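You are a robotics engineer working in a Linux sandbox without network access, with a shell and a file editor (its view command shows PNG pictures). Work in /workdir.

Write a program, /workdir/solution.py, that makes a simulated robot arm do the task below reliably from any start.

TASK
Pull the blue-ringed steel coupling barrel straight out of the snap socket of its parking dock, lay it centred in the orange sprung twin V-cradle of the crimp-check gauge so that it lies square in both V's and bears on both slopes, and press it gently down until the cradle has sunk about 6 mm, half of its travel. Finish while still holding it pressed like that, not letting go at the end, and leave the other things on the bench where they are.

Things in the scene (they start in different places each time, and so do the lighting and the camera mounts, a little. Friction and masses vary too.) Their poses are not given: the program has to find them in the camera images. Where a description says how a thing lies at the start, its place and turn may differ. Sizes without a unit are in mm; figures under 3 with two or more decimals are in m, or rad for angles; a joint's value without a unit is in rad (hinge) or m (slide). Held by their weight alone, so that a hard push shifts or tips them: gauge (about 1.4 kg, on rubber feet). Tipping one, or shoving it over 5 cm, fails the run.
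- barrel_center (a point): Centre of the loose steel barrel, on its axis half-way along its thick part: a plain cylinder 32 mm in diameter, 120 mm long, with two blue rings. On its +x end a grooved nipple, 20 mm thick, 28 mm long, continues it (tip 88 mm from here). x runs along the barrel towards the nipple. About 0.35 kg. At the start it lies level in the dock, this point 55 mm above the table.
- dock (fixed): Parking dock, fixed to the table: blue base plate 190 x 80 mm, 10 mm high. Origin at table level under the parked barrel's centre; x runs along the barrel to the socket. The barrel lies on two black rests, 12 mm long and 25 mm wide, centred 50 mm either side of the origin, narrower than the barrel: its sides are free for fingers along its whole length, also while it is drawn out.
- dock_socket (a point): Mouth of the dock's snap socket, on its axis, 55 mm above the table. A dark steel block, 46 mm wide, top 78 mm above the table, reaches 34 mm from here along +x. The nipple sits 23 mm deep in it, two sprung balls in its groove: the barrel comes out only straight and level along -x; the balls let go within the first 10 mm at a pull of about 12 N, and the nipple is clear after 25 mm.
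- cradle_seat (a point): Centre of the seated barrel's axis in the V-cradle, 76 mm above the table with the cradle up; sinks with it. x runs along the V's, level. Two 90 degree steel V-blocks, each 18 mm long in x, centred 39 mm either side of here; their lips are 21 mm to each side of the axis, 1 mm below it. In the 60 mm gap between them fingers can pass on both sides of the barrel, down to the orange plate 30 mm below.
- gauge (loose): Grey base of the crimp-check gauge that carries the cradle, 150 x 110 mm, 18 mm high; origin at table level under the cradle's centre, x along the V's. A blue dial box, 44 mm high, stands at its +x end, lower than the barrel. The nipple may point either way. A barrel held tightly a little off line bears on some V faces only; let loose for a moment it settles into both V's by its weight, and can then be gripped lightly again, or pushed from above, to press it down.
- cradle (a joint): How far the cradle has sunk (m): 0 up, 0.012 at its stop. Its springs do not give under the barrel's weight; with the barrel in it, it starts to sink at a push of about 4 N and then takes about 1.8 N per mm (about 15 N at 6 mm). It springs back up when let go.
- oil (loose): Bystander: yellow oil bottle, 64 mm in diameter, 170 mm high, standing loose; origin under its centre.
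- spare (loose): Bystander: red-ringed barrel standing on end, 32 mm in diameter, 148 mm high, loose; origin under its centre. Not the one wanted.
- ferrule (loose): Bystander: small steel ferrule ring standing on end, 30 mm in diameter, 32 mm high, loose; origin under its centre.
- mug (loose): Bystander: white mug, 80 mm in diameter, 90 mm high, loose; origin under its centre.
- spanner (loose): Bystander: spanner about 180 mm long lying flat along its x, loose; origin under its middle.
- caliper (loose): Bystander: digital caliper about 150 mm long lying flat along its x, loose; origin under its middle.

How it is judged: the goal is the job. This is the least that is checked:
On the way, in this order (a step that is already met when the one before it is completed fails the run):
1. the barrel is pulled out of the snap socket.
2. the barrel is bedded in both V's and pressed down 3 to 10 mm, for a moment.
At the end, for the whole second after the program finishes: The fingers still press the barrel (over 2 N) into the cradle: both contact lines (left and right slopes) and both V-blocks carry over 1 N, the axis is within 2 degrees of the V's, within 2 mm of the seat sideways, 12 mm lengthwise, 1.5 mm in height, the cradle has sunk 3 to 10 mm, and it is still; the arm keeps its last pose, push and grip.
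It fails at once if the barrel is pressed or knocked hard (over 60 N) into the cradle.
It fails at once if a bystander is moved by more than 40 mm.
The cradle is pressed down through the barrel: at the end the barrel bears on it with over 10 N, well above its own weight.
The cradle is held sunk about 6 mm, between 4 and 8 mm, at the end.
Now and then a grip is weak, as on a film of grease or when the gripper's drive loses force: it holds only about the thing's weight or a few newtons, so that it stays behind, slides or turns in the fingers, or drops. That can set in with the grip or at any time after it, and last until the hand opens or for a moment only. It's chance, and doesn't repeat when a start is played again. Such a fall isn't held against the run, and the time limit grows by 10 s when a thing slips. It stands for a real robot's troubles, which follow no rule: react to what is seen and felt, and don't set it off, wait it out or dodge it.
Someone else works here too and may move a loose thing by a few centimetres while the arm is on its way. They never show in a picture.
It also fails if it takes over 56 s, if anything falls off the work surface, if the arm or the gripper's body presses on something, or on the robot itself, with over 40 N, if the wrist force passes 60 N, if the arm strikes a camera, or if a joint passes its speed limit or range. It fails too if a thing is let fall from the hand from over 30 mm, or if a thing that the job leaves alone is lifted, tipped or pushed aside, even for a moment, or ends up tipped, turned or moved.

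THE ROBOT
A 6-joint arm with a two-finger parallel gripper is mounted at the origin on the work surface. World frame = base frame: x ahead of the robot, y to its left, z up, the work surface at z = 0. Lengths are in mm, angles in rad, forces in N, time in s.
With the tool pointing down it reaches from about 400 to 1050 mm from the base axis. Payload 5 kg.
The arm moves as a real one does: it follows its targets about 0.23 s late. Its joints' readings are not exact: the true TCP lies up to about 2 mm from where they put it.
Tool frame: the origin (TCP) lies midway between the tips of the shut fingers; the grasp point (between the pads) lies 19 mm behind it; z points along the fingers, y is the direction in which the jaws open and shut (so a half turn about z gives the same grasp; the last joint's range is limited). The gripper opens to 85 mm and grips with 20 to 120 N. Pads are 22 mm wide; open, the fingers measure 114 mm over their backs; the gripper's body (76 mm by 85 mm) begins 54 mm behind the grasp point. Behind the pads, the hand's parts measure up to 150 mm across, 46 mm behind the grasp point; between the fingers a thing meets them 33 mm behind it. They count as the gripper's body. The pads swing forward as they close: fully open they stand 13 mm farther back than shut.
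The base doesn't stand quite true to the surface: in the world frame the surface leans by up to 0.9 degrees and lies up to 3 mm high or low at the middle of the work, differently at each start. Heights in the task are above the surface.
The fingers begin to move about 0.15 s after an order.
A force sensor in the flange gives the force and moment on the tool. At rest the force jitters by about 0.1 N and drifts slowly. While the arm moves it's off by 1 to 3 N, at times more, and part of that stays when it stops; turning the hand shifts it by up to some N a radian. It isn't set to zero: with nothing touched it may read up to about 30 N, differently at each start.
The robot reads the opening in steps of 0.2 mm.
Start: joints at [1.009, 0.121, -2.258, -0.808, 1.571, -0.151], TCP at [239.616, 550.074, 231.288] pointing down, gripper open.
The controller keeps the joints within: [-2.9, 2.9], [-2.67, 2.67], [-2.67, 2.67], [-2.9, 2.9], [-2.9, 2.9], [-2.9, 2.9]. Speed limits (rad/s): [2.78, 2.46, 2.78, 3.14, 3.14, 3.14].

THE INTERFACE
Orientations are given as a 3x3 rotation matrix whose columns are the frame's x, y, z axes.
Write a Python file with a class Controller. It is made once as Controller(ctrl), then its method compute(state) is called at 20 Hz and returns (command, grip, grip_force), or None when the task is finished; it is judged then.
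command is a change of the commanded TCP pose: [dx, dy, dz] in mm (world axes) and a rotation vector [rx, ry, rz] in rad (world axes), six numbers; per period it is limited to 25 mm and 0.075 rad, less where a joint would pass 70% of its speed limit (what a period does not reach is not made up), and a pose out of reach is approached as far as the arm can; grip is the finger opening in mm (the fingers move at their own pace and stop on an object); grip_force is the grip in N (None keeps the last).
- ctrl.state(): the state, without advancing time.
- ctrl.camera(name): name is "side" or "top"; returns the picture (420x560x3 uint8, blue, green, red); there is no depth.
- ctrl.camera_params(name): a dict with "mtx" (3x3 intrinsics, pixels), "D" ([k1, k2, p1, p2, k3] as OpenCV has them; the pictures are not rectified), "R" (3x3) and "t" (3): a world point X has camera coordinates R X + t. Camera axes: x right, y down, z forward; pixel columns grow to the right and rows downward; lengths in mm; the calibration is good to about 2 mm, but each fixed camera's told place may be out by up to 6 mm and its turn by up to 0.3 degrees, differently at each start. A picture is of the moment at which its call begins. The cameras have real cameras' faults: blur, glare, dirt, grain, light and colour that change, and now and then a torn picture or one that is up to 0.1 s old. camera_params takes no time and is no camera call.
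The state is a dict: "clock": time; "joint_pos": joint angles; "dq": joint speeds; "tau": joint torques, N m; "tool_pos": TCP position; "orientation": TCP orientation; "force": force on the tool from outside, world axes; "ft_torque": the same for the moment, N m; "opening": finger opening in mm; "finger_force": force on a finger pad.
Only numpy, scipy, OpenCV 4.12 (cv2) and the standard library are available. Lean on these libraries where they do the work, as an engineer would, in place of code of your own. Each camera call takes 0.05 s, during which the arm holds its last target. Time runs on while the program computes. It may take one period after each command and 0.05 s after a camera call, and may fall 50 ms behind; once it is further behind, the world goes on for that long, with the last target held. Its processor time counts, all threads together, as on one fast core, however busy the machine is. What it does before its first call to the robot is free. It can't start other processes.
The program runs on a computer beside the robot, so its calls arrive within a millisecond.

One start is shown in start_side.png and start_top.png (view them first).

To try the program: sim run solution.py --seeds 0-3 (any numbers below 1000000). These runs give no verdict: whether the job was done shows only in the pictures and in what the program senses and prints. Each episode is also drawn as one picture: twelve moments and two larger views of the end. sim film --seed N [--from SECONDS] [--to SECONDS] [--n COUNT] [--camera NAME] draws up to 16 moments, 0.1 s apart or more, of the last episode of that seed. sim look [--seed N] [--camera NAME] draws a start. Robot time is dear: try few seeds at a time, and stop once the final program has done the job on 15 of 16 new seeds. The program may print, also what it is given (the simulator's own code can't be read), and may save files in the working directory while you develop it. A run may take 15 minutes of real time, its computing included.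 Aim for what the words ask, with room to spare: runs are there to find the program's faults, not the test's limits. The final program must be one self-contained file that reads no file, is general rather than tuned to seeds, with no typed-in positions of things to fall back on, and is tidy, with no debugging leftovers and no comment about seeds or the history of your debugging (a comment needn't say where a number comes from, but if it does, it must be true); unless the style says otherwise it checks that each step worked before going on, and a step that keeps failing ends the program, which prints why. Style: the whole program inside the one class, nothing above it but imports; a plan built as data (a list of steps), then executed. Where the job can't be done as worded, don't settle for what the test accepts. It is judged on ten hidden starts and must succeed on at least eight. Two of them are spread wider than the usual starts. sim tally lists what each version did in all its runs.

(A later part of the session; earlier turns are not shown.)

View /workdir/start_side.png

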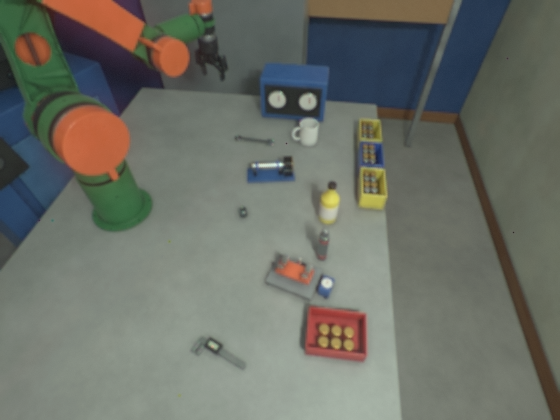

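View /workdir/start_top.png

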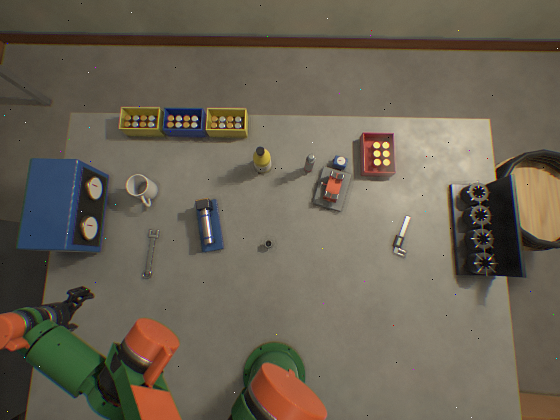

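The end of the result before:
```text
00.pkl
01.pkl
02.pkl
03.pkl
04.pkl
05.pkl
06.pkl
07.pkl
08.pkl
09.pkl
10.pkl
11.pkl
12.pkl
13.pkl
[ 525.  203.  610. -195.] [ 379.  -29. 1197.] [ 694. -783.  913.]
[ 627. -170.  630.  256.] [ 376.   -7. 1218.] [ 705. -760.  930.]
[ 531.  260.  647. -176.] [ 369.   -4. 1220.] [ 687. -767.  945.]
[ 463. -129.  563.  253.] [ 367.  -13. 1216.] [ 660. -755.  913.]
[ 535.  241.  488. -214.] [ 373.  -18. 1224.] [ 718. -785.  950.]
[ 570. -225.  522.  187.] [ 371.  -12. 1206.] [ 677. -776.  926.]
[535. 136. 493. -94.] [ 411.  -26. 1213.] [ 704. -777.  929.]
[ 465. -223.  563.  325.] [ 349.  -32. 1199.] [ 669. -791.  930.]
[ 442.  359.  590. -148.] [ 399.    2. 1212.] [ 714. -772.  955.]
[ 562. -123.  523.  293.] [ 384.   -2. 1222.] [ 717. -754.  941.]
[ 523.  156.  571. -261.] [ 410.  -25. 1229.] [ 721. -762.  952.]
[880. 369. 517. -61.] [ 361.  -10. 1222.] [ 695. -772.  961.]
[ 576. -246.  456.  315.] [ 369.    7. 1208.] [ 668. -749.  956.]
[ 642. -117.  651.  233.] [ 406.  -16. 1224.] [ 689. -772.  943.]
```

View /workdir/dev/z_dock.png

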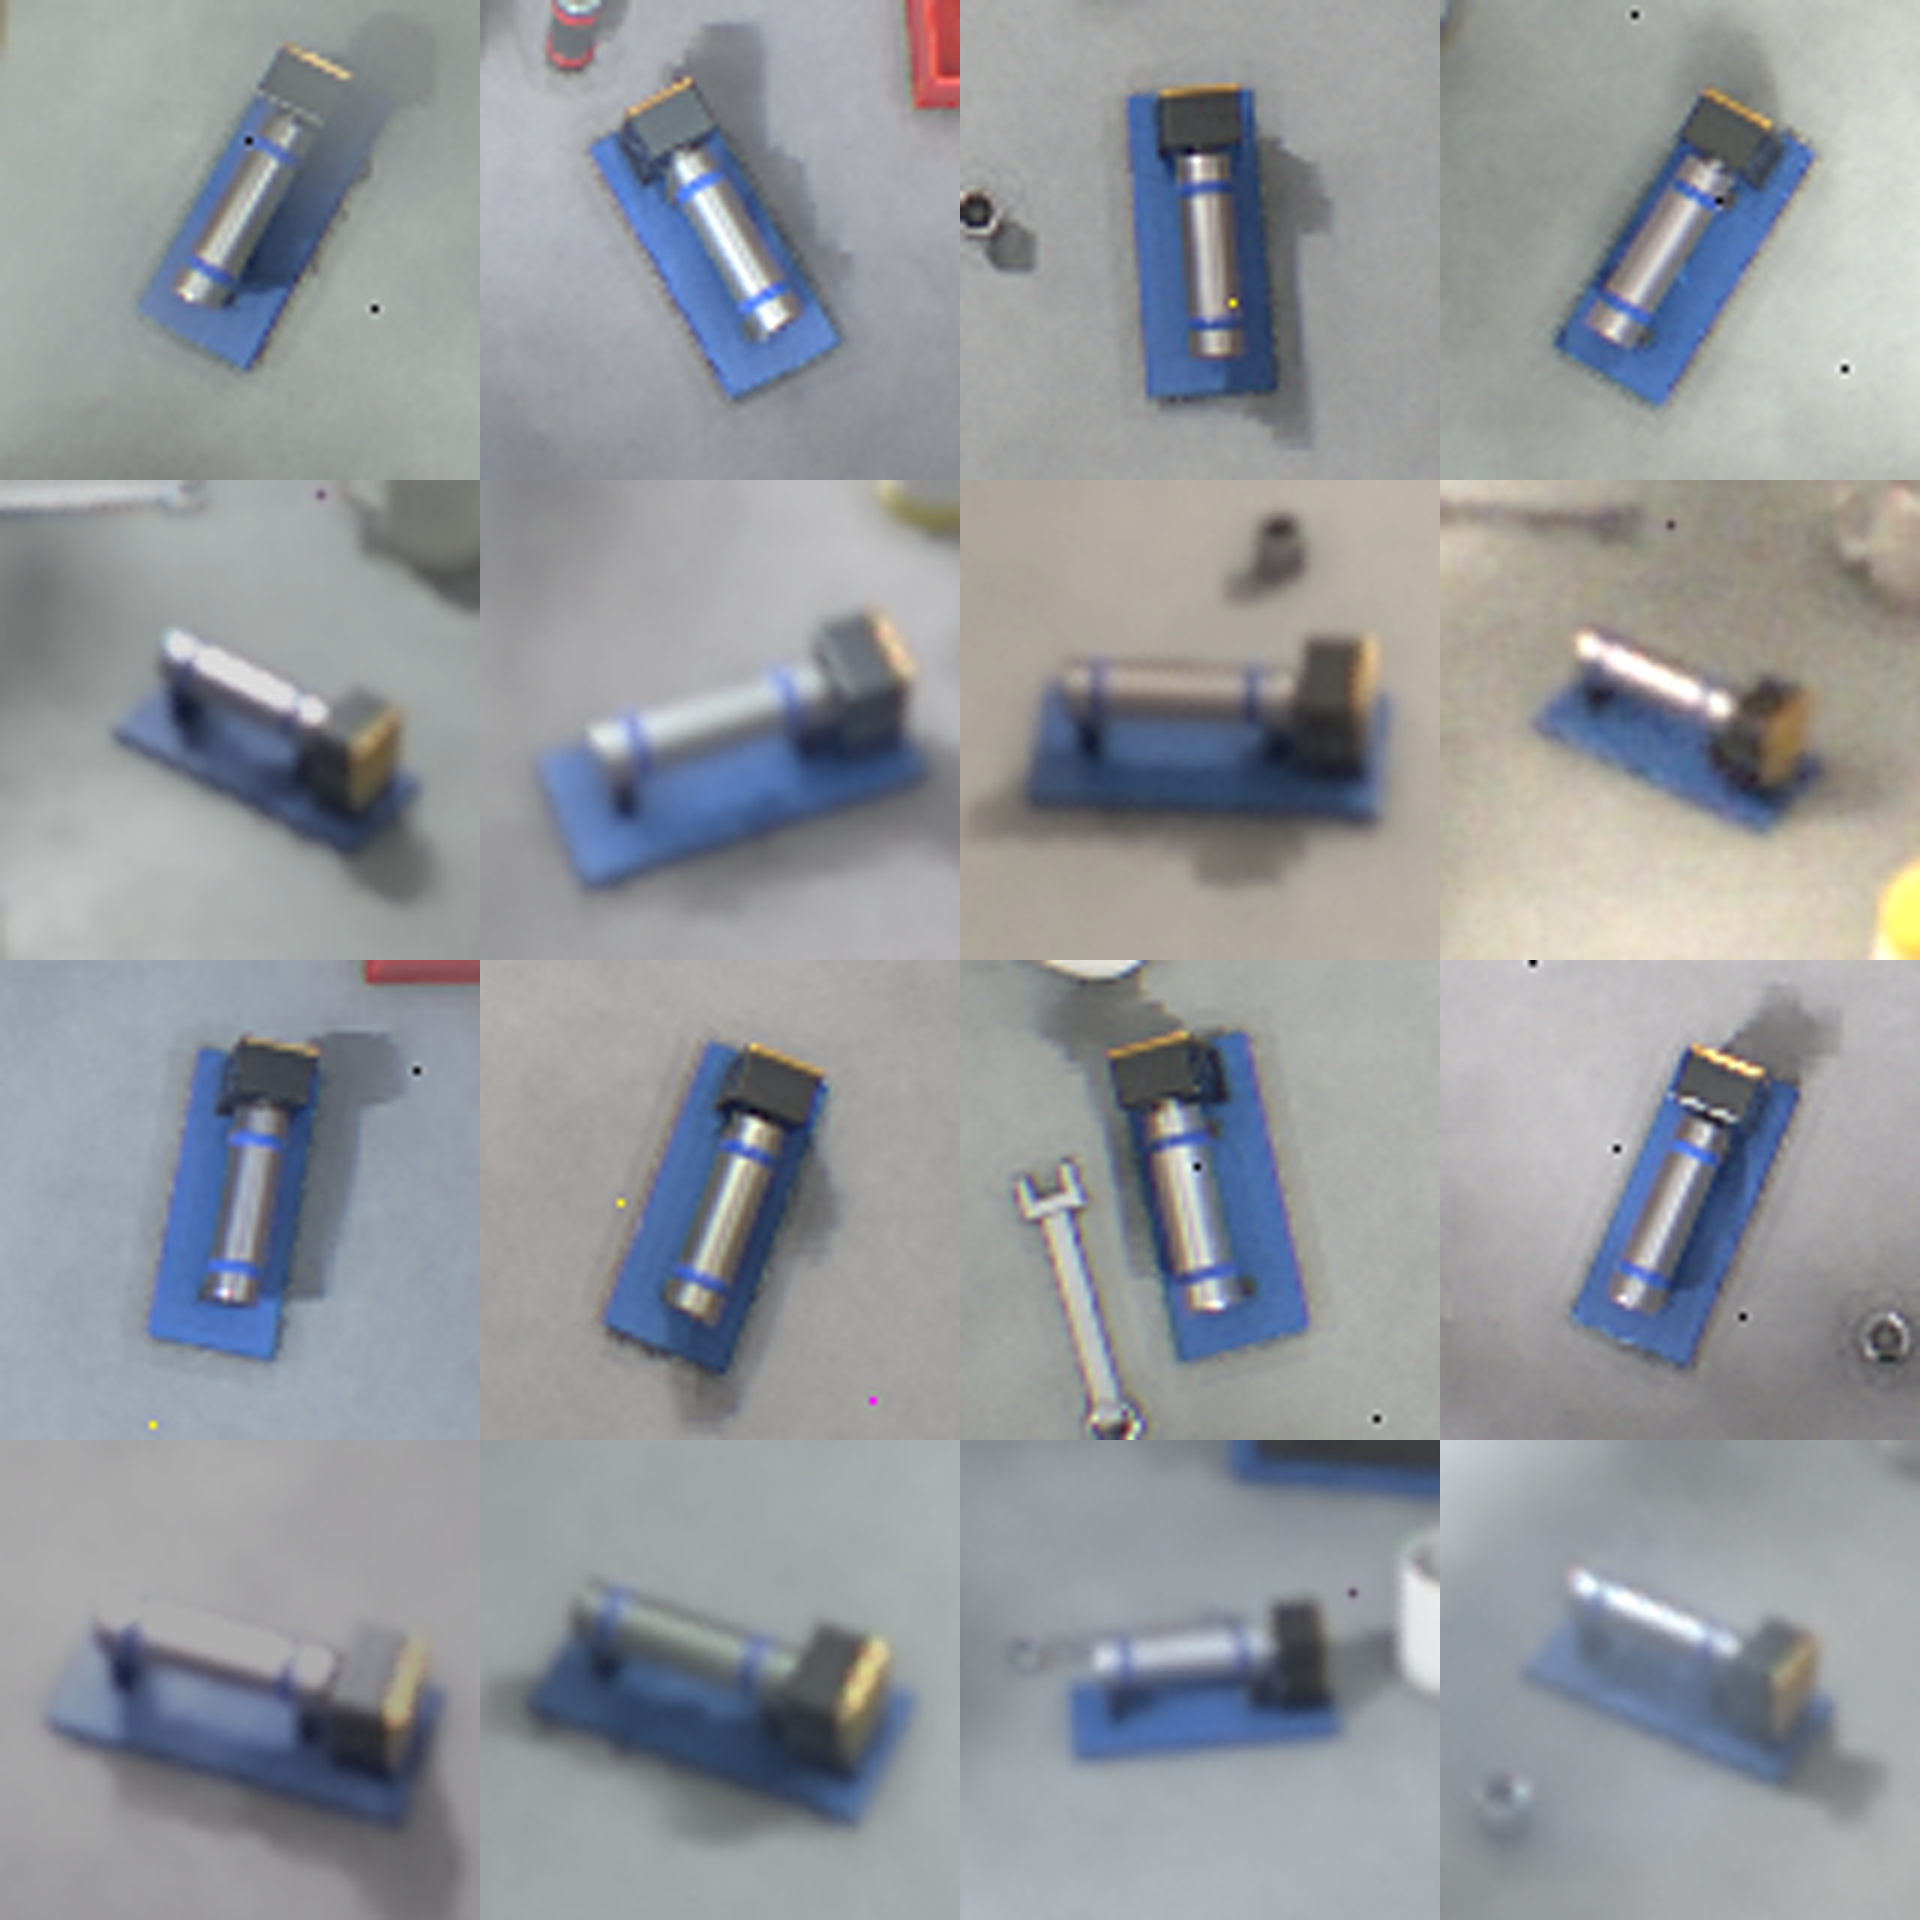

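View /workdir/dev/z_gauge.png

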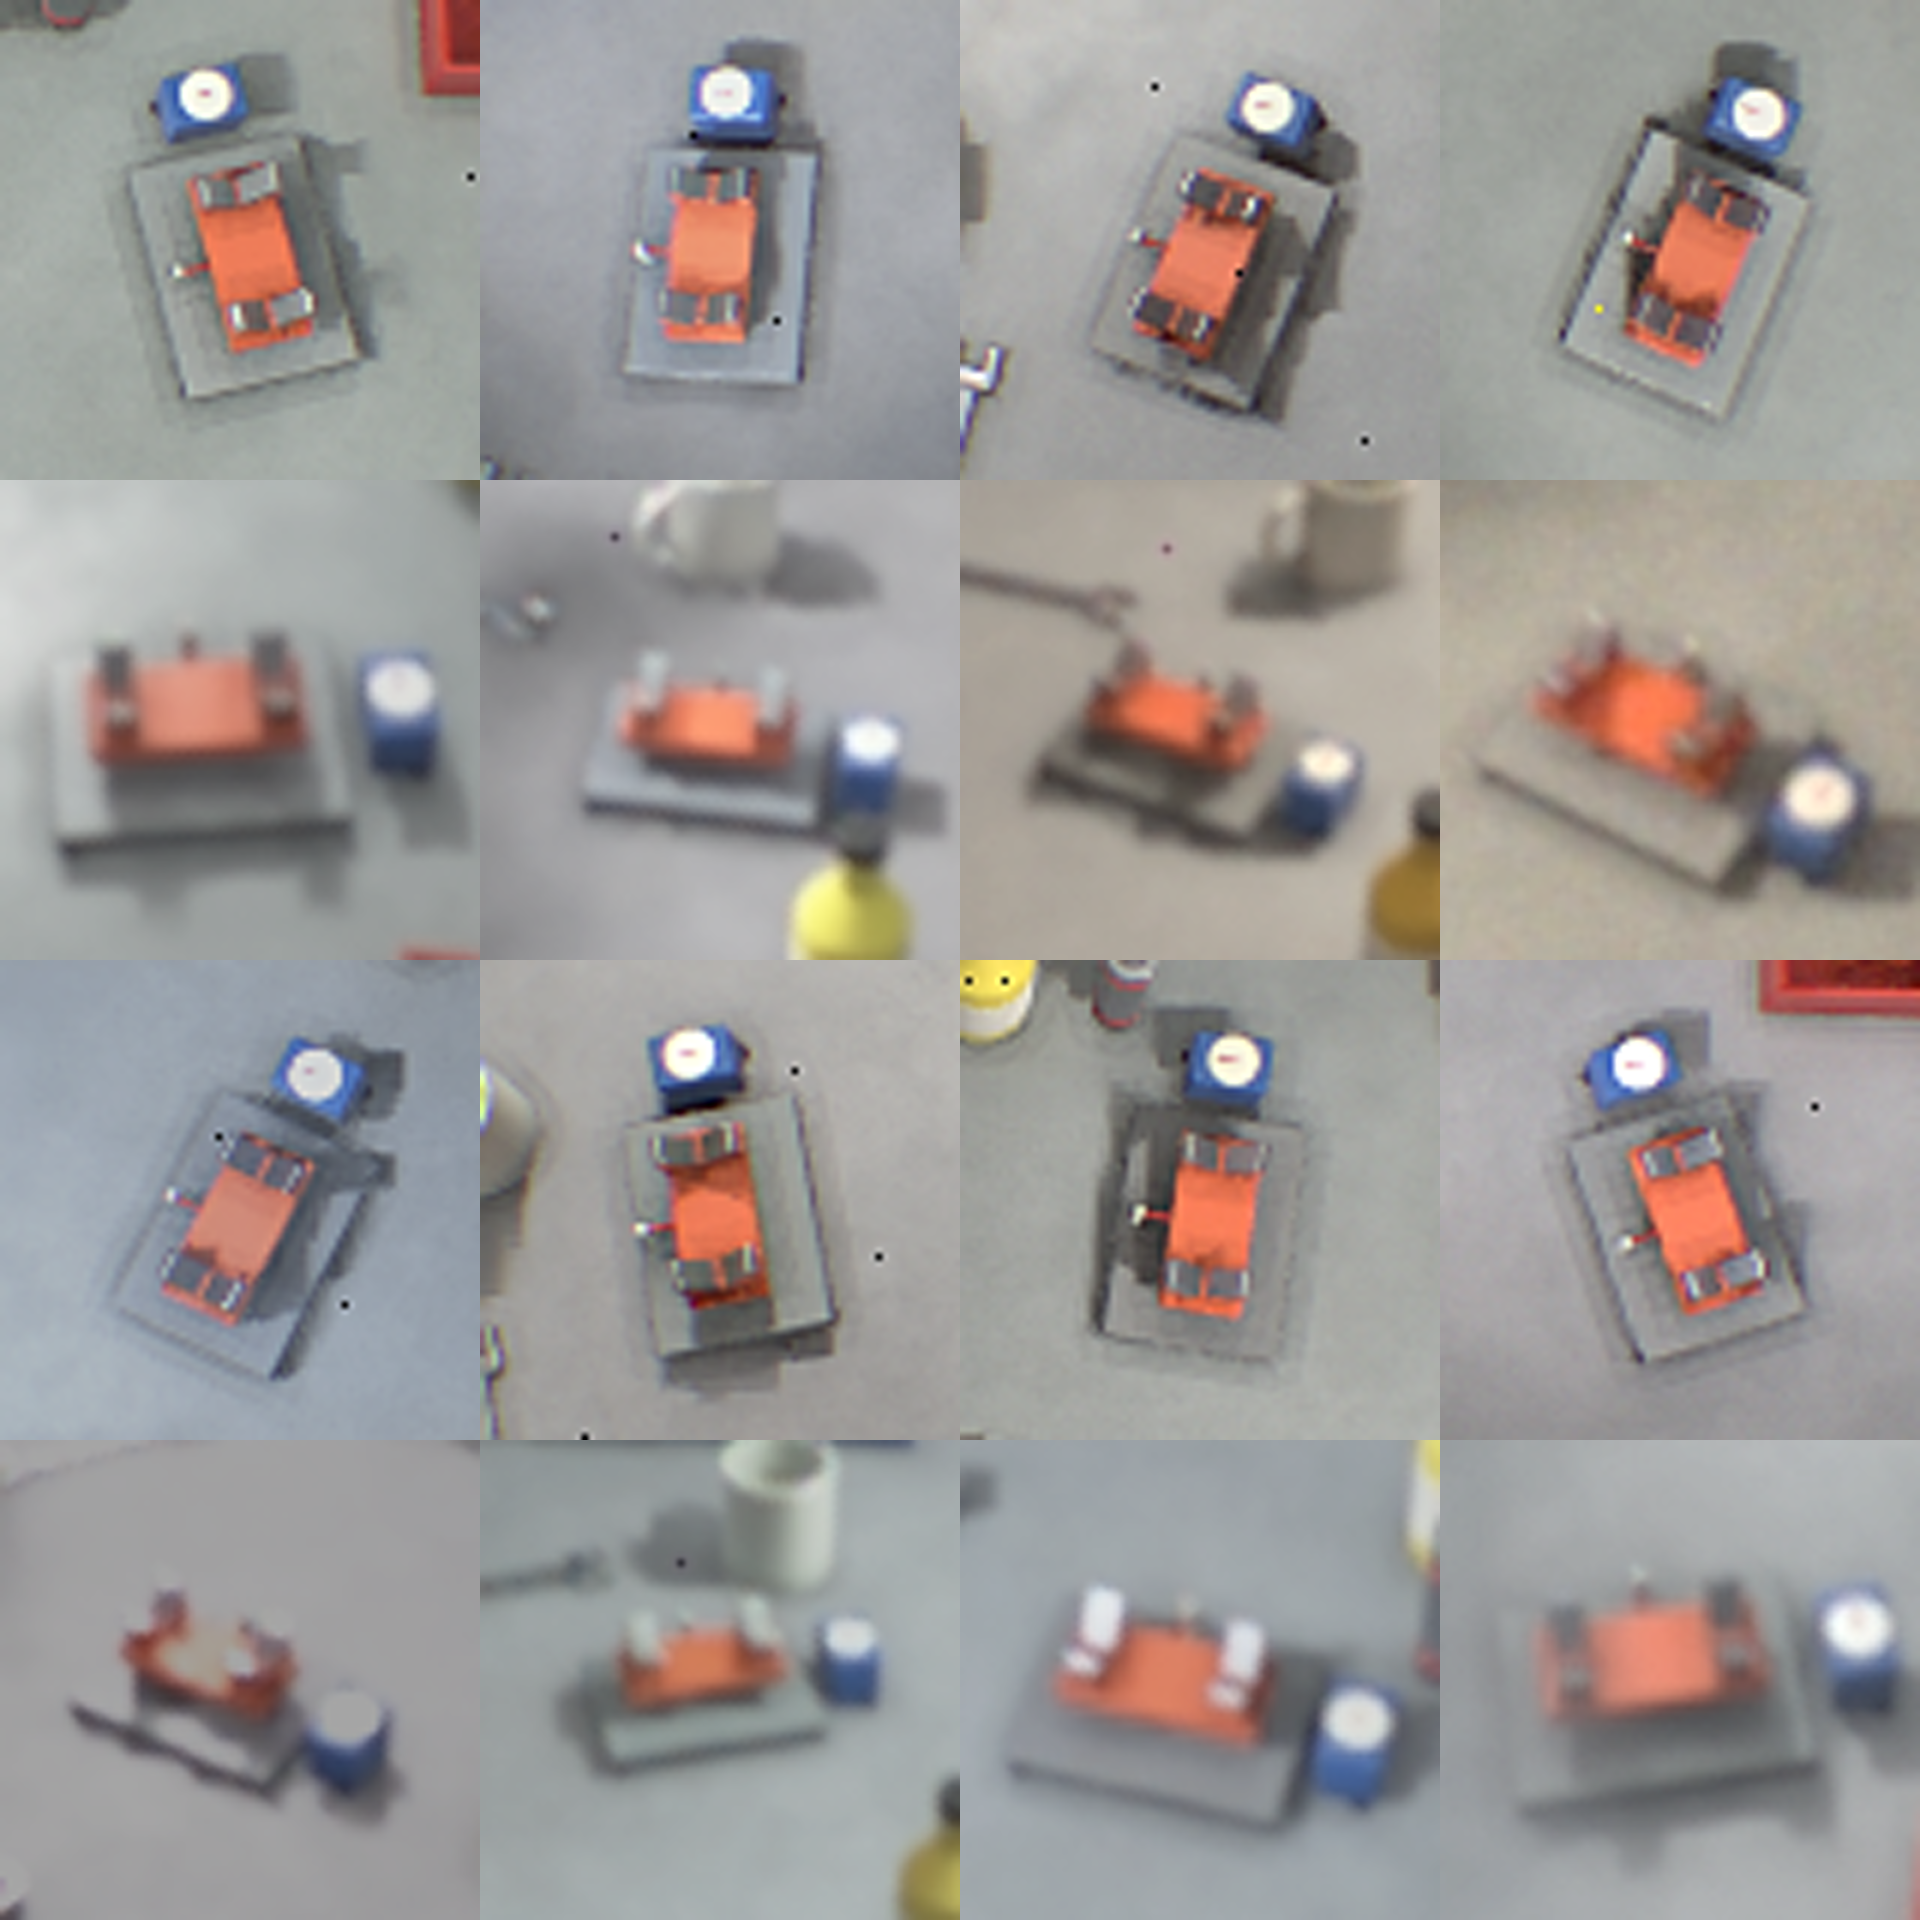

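```bash
cd /workdir; cat > dev/shape.py <<'E'
# measure the undocumented dimensions by joint render-and-compare over all stored starts
from common import *
import time,sys
cv2.setNumThreads(1)
def prism(mat,base,sw):
    base=np.array(base,float); top=base+sw; c=(base.mean(0)+top.mean(0))/2
    polys=[base,top]+[np.array([base[i-1],base[i],top[i],top[i-1]]) for i in range(len(base))]
    out=[]
    for p in polys:
        n=np.cross(p[1]-p[0],p[2]-p[0]); out.append((mat,p,n*np.sign(n@(p[0]-c))))
    return out
def box(m,x0,x1,w,z0,z1): return prism(m,[(x0,-w,z0),(x0,w,z0),(x0,w,z1),(x0,-w,z1)],(x1-x0,0,0))
A=np.arange(12)*np.pi/6
def rod(m,x0,x1,r,z,caps=True): return prism(m,[(x0,r*np.cos(a),z+r*np.sin(a)) for a in A],(x1-x0,0,0))[0 if caps else 2:]
def dock(q):
    return box('blue',q['p0'],q['p1'],q['pw'],0,10)+box('blk',-56,-44,12.5,10,39)+box('blk',44,56,12.5,10,39)+box('dark',q['s0'],q['s1'],23,10,78)+box('brass',q['s1'],q['s2'],22,q['sz'],77)+rod('steel',-60,60,16,55)+rod('ring',-q['r']-q['rw'],-q['r']+q['rw'],16.3,55,False)+rod('ring',q['r2']-q['rw'],q['r2']+q['rw'],16.3,55,False)
def gauge(q):
    f=box('grey',-75,75,55,q['gz'],18)+box('blue',q['d0'],q['d1'],q['dw'],0,44)+prism('white',[(q['dc']+q['dr']*np.cos(a),q['dr']*np.sin(a),44) for a in A],(0,0,q['dh']))+box('or',-q['ol'],q['ol'],q['ow'],q['oz'],46)
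    for x in(-48,30):
        for s in(1,-1):
            t=q['vt']; y0=q['v0']
            f+=prism('steel',[(x,s*y0,53.4+y0),(x,s*21.5,75),(x,s*(21.5+t),75-t),(x,s*(y0+t),53.4+y0-t)],(18,0,0))
    return f
S=4
def labels(faces,pose,p,roi):
    c,s=np.cos(pose[2]),np.sin(pose[2]); R=np.array([[c,-s,0],[s,c,0],[0,0,1]]); o=np.array([pose[0],pose[1],0])
    eye=R.T@(-p['R'].T@p['t']-o)
    uv=proj(p,np.vstack([f[1] for f in faces])@R.T+o); uv=np.round(((uv-roi[:2]+.5)*S-.5)*16).astype(np.int32)
    L=np.zeros((roi[3]*S,roi[2]*S),np.uint8); k=0
    for i,(m,v,n) in enumerate(faces):
        if n@(eye-v[0])>0: cv2.fillConvexPoly(L,uv[k:k+len(v)],i+1,8,4)
        k+=len(v)
    return L
M=np.array([[.13,.14,.13],[.7,0,-.7],[-.4,.8,-.4]],np.float32)
def paint(L,col,sg):
    im=cv2.resize(col[L],None,fx=1/S,fy=1/S,interpolation=cv2.INTER_AREA); return cv2.GaussianBlur(im,(0,0),sg).reshape(-1,3)
def lin(faces,pose,p,im,sg,extra=()):
    u=proj(p,[pose[0]+20*np.cos(pose[2]),pose[1]+20*np.sin(pose[2]),30]).astype(int); roi=np.array([u[0]-45,u[1]-45,90,90])
    Y=(im[roi[1]:roi[1]+90,roi[0]:roi[0]+90]@M.T).reshape(-1,3)
    L=labels(faces,pose,p,roi); n=len(faces)+1
    idx=(np.arange(360)//S)[:,None]*90+(np.arange(360)//S)[None]
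    C=np.bincount((idx*n+L).ravel(),minlength=8100*n).reshape(90,90,n).astype(np.float32)/16
    m=cv2.dilate((C[...,0]<1).astype(np.uint8),np.ones((9,9))).ravel()>0
    C=cv2.GaussianBlur(C,(0,0),sg).reshape(-1,n)[m]; Yf=Y;Y=Y[m]
    mats=np.array(['bg']+[f[0] for f in faces]); same=(mats[:,None]==mats)*1.; P=.5*(np.eye(n)-same/same.sum(1))+1e-4*np.eye(n)
    w=np.ones(len(Y))
    for _ in range(3):
        Cw=C*w[:,None]; col=np.linalg.solve(Cw.T@C+P,Cw.T@Y).astype(np.float32); r=Y-C@col; e=(r*r).sum(1); sc=np.median(e)*4; w=1/(1+e/sc)
    J=[]
    for d in np.diag([1,1,.015]): J.append((paint(labels(faces,pose+d,p,roi),col,sg)-paint(labels(faces,pose-d,p,roi),col,sg))[m]/2)
    for a,b in extra: J.append((paint(labels(a,pose,p,roi),col,sg)-paint(labels(b,pose,p,roi),col,sg))[m]/2)
    sw=np.sqrt(w/sc)[:,None]; J=np.stack([(j*sw).ravel() for j in J],1)
    vis=np.hstack([Yf.reshape(90,90,3),paint(L,col,sg).reshape(90,90,3)])@np.linalg.inv(M).T
    return J.T@J,J.T@(r*sw).ravel(),np.sqrt(e).mean(),vis
if __name__=='__main__':
    k=int(sys.argv[1]); D=load(); D.pop(11)
    fn,q=[(dock,dict(p0=-80,p1=110,pw=40,s0=65,s1=95,s2=99,sz=32,r=40,r2=40,rw=4)),(gauge,dict(gz=3,d0=85,d1=120,dw=25,dc=103,dr=15,dh=3,ol=53,ow=25,oz=38,vt=6,v0=3))][k]
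    items=[]; f=fn(q)
    for d in D:
        c=rough(d)[k]; best=None; im=np.mean(d['top'],0).astype(np.float32)
        for a in(-.4,0,.4):
            ps=np.array([c[0]-15*(1-k),c[1],a])
            for sg in(2,2,2,2,1.5,1.5,1,1):
                H,g,e,_=lin(f,ps,d['top_p'],cv2.GaussianBlur(im,(0,0),sg*.9),sg); ps+=np.linalg.solve(H,g)*[1,1,.015]*1.5
            if best is None or e<best[0]: best=(e,ps)
        for n,sg in(('top',.55),('side',1.1)): items.append([best[1].copy(),d[n+'_p'],np.mean(d[n],0).astype(np.float32),sg])
    for it in range(14):
        f=fn(q); ex=[(fn({**q,n:q[n]+1}),fn({**q,n:q[n]-1})) for n in q] if it>4 else []
        HH=np.eye(len(q))*3;gg=np.zeros(len(q));V=[]
        for t in items:
            H,g,e,v=lin(f,*t,ex); V.append(v); t[0]+=np.linalg.solve(H[:3,:3],g[:3])*[1,1,.015]*1.3
            if ex: B=H[3:,:3]@np.linalg.inv(H[:3,:3]); HH+=H[3:,3:]-B@H[:3,3:]; gg+=g[3:]-B@g[:3]
        if ex:
            for n,s in zip(q,np.linalg.solve(HH,gg)): q[n]+=s*1.3
            print({n:round(float(v),1) for n,v in q.items()})
    for a,b in zip(items[::2],items[1::2]): print(np.round(a[0]*[1,1,57.3],1),np.round((b[0]-a[0])*[1,1,57.3],2))
    for j in(0,1): print([(sg,round(float(np.mean([lin(f,*t[:3],sg)[2] for t in items[j::2]])),3)) for sg in(.3,.5,.7,.9,1.1,1.3)])
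    cv2.imwrite(f'/workdir/dev/fit{k}.png',cv2.resize(np.clip(np.vstack([np.hstack(V[i:i+2]) for i in range(0,8,2)])*1.2,0,255).astype(np.uint8),None,fx=4,fy=4,interpolation=2))
E
export OMP_NUM_THREADS=1 OPENBLAS_NUM_THREADS=1; time (python3 dev/shape.py 0 > dev/o0 & python3 dev/shape.py 1 > dev/o1; wait); cat dev/o0 dev/o1
```

View /workdir/dev/fit1.png

```text
{'p0': -81.4, 'p1': 108.6, 'pw': 39.8, 's0': 64.8, 's1': 95.4, 's2': 99.9, 'sz': 33.5, 'r': 40.0, 'r2': 40.0, 'rw': 3.8}
{'p0': -81.9, 'p1': 107.5, 'pw': 39.7, 's0': 64.7, 's1': 95.5, 's2': 100.3, 'sz': 34.7, 'r': 40.1, 'r2': 40.0, 'rw': 3.6}
{'p0': -82.2, 'p1': 106.7, 'pw': 39.6, 's0': 64.6, 's1': 95.5, 's2': 100.5, 'sz': 35.4, 'r': 40.1, 'r2': 39.9, 'rw': 3.5}
{'p0': -82.2, 'p1': 106.3, 'pw': 39.6, 's0': 64.6, 's1': 95.6, 's2': 100.8, 'sz': 36.0, 'r': 40.0, 'r2': 40.0, 'rw': 3.4}
{'p0': -82.2, 'p1': 106.1, 'pw': 39.6, 's0': 64.6, 's1': 95.6, 's2': 100.9, 'sz': 36.1, 'r': 40.1, 'r2': 39.9, 'rw': 3.3}
{'p0': -82.2, 'p1': 105.9, 'pw': 39.5, 's0': 64.5, 's1': 95.6, 's2': 101.0, 'sz': 36.2, 'r': 40.1, 'r2': 39.9, 'rw': 3.3}
{'p0': -82.2, 'p1': 105.8, 'pw': 39.5, 's0': 64.5, 's1': 95.6, 's2': 101.0, 'sz': 36.2, 'r': 40.1, 'r2': 39.9, 'rw': 3.2}
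{'p0': -82.3, 'p1': 105.7, 'pw': 39.5, 's0': 64.4, 's1': 95.6, 's2': 101.1, 'sz': 36.3, 'r': 40.1, 'r2': 39.9, 'rw': 3.2}
{'p0': -82.3, 'p1': 105.7, 'pw': 39.5, 's0': 64.3, 's1': 95.5, 's2': 101.1, 'sz': 36.3, 'r': 40.1, 'r2': 39.8, 'rw': 3.2}
[539.1 196.1 -28. ] [-8.35  3.31 -1.18]
[ 618.4 -174.8   25.7] [  6.19 -14.63  -0.39]
[525.2 274.4 -23.4] [-2.92  2.56  0.29]
[ 451.  -131.4    4.7] [ 3.85 -3.79  0.41]
[524.7 247.  -24.3] [-1.52  3.24 -0.43]
[ 559.9 -223.1  -12.5] [ 2.22 -4.35 -0.06]
[523.6 137.8  -7. ] [ 5.31  6.44 -1.15]
[ 453.  -220.9  -15.5] [-2.2   0.93  0.45]
[433.9 356.7  16.3] [-1.65 -6.48 -0.21]
[ 552.2 -126.6   15.9] [-8.99 -1.71  0.04]
[513.1 159.9 -20.4] [-5.15 11.58 -0.15]
[ 565.5 -242.6  -18.7] [-5.95  0.95  1.13]
[ 632.6 -114.6  -13.8] [-9.17 -1.83 -1.1 ]
[(0.3, 8.343), (0.5, 8.162), (0.7, 8.347), (0.9, 8.683), (1.1, 9.056), (1.3, 9.424)]
[(0.3, 7.805), (0.5, 7.234), (0.7, 6.627), (0.9, 6.162), (1.1, 5.77), (1.3, 5.475)]
{'gz': 1.5, 'd0': 85.1, 'd1': 120.5, 'dw': 24.6, 'dc': 103.8, 'dr': 15.5, 'dh': 4.3, 'ol': 53.1, 'ow': 25.0, 'oz': 37.0, 'vt': 6.3, 'v0': 2.4}
{'gz': 0.2, 'd0': 85.2, 'd1': 120.7, 'dw': 24.4, 'dc': 104.0, 'dr': 15.8, 'dh': 5.1, 'ol': 53.1, 'ow': 25.1, 'oz': 35.8, 'vt': 6.7, 'v0': 2.3}
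{'gz': -1.0, 'd0': 85.3, 'd1': 120.8, 'dw': 24.3, 'dc': 104.0, 'dr': 16.0, 'dh': 5.4, 'ol': 53.1, 'ow': 25.0, 'oz': 34.4, 'vt': 7.0, 'v0': 2.2}
{'gz': -2.0, 'd0': 85.4, 'd1': 120.9, 'dw': 24.2, 'dc': 104.1, 'dr': 16.1, 'dh': 5.6, 'ol': 53.0, 'ow': 25.0, 'oz': 33.1, 'vt': 7.4, 'v0': 2.1}
{'gz': -2.8, 'd0': 85.5, 'd1': 120.9, 'dw': 24.2, 'dc': 104.1, 'dr': 16.2, 'dh': 5.6, 'ol': 53.0, 'ow': 25.0, 'oz': 32.0, 'vt': 7.7, 'v0': 2.1}
{'gz': -3.5, 'd0': 85.6, 'd1': 120.9, 'dw': 24.1, 'dc': 104.1, 'dr': 16.2, 'dh': 5.6, 'ol': 53.0, 'ow': 25.0, 'oz': 30.9, 'vt': 8.0, 'v0': 2.1}
{'gz': -3.9, 'd0': 85.6, 'd1': 120.9, 'dw': 24.1, 'dc': 104.1, 'dr': 16.3, 'dh': 5.6, 'ol': 53.0, 'ow': 25.0, 'oz': 30.0, 'vt': 8.4, 'v0': 2.1}
{'gz': -4.4, 'd0': 85.7, 'd1': 120.9, 'dw': 24.1, 'dc': 104.1, 'dr': 16.3, 'dh': 5.6, 'ol': 52.9, 'ow': 25.1, 'oz': 29.3, 'vt': 8.7, 'v0': 2.1}
{'gz': -4.6, 'd0': 85.7, 'd1': 121.0, 'dw': 24.1, 'dc': 104.1, 'dr': 16.4, 'dh': 5.5, 'ol': 53.0, 'ow': 25.1, 'oz': 28.9, 'vt': 9.1, 'v0': 2.1}
[ 610.3 -197.5   13.2] [-5.7  -2.63  0.06]
[633.4 256.   -5.6] [  6.63 -16.9   -1.72]
[ 649.5 -177.6  -25.3] [-0.26 -0.86  0.34]
[560.9 246.5 -19.5] [ 3.73 -7.79  0.71]
[ 486.7 -222.2  -18.9] [ 2.19 -0.82 -0.05]
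[519.3 186.7 -26.4] [-0.88  0.    0.3 ]
[ 494.1 -101.3   -9.5] [ 4.44  7.19 -0.88]
[566.2 322.4  18.4] [-2.97  6.32  1.46]
[ 589.9 -154.5   -7.4] [-1.59 -4.22 -0.57]
[495.2 283.3  23.9] [-12.55  -1.93  -0.59]
[ 573.6 -267.5   19.8] [-0.37  7.04 -0.39]
[455.  315.1 -22.2] [-9.39 -4.6   1.52]
[649.2 233.5 -28.8] [-8.36 -3.84 -1.16]
[(0.3, 9.069), (0.5, 8.867), (0.7, 9.008), (0.9, 9.275), (1.1, 9.572), (1.3, 9.872)]
[(0.3, 8.238), (0.5, 7.593), (0.7, 6.966), (0.9, 6.528), (1.1, 6.181), (1.3, 5.928)]

real	0m22.035s
user	0m42.757s
sys	0m0.432s
```

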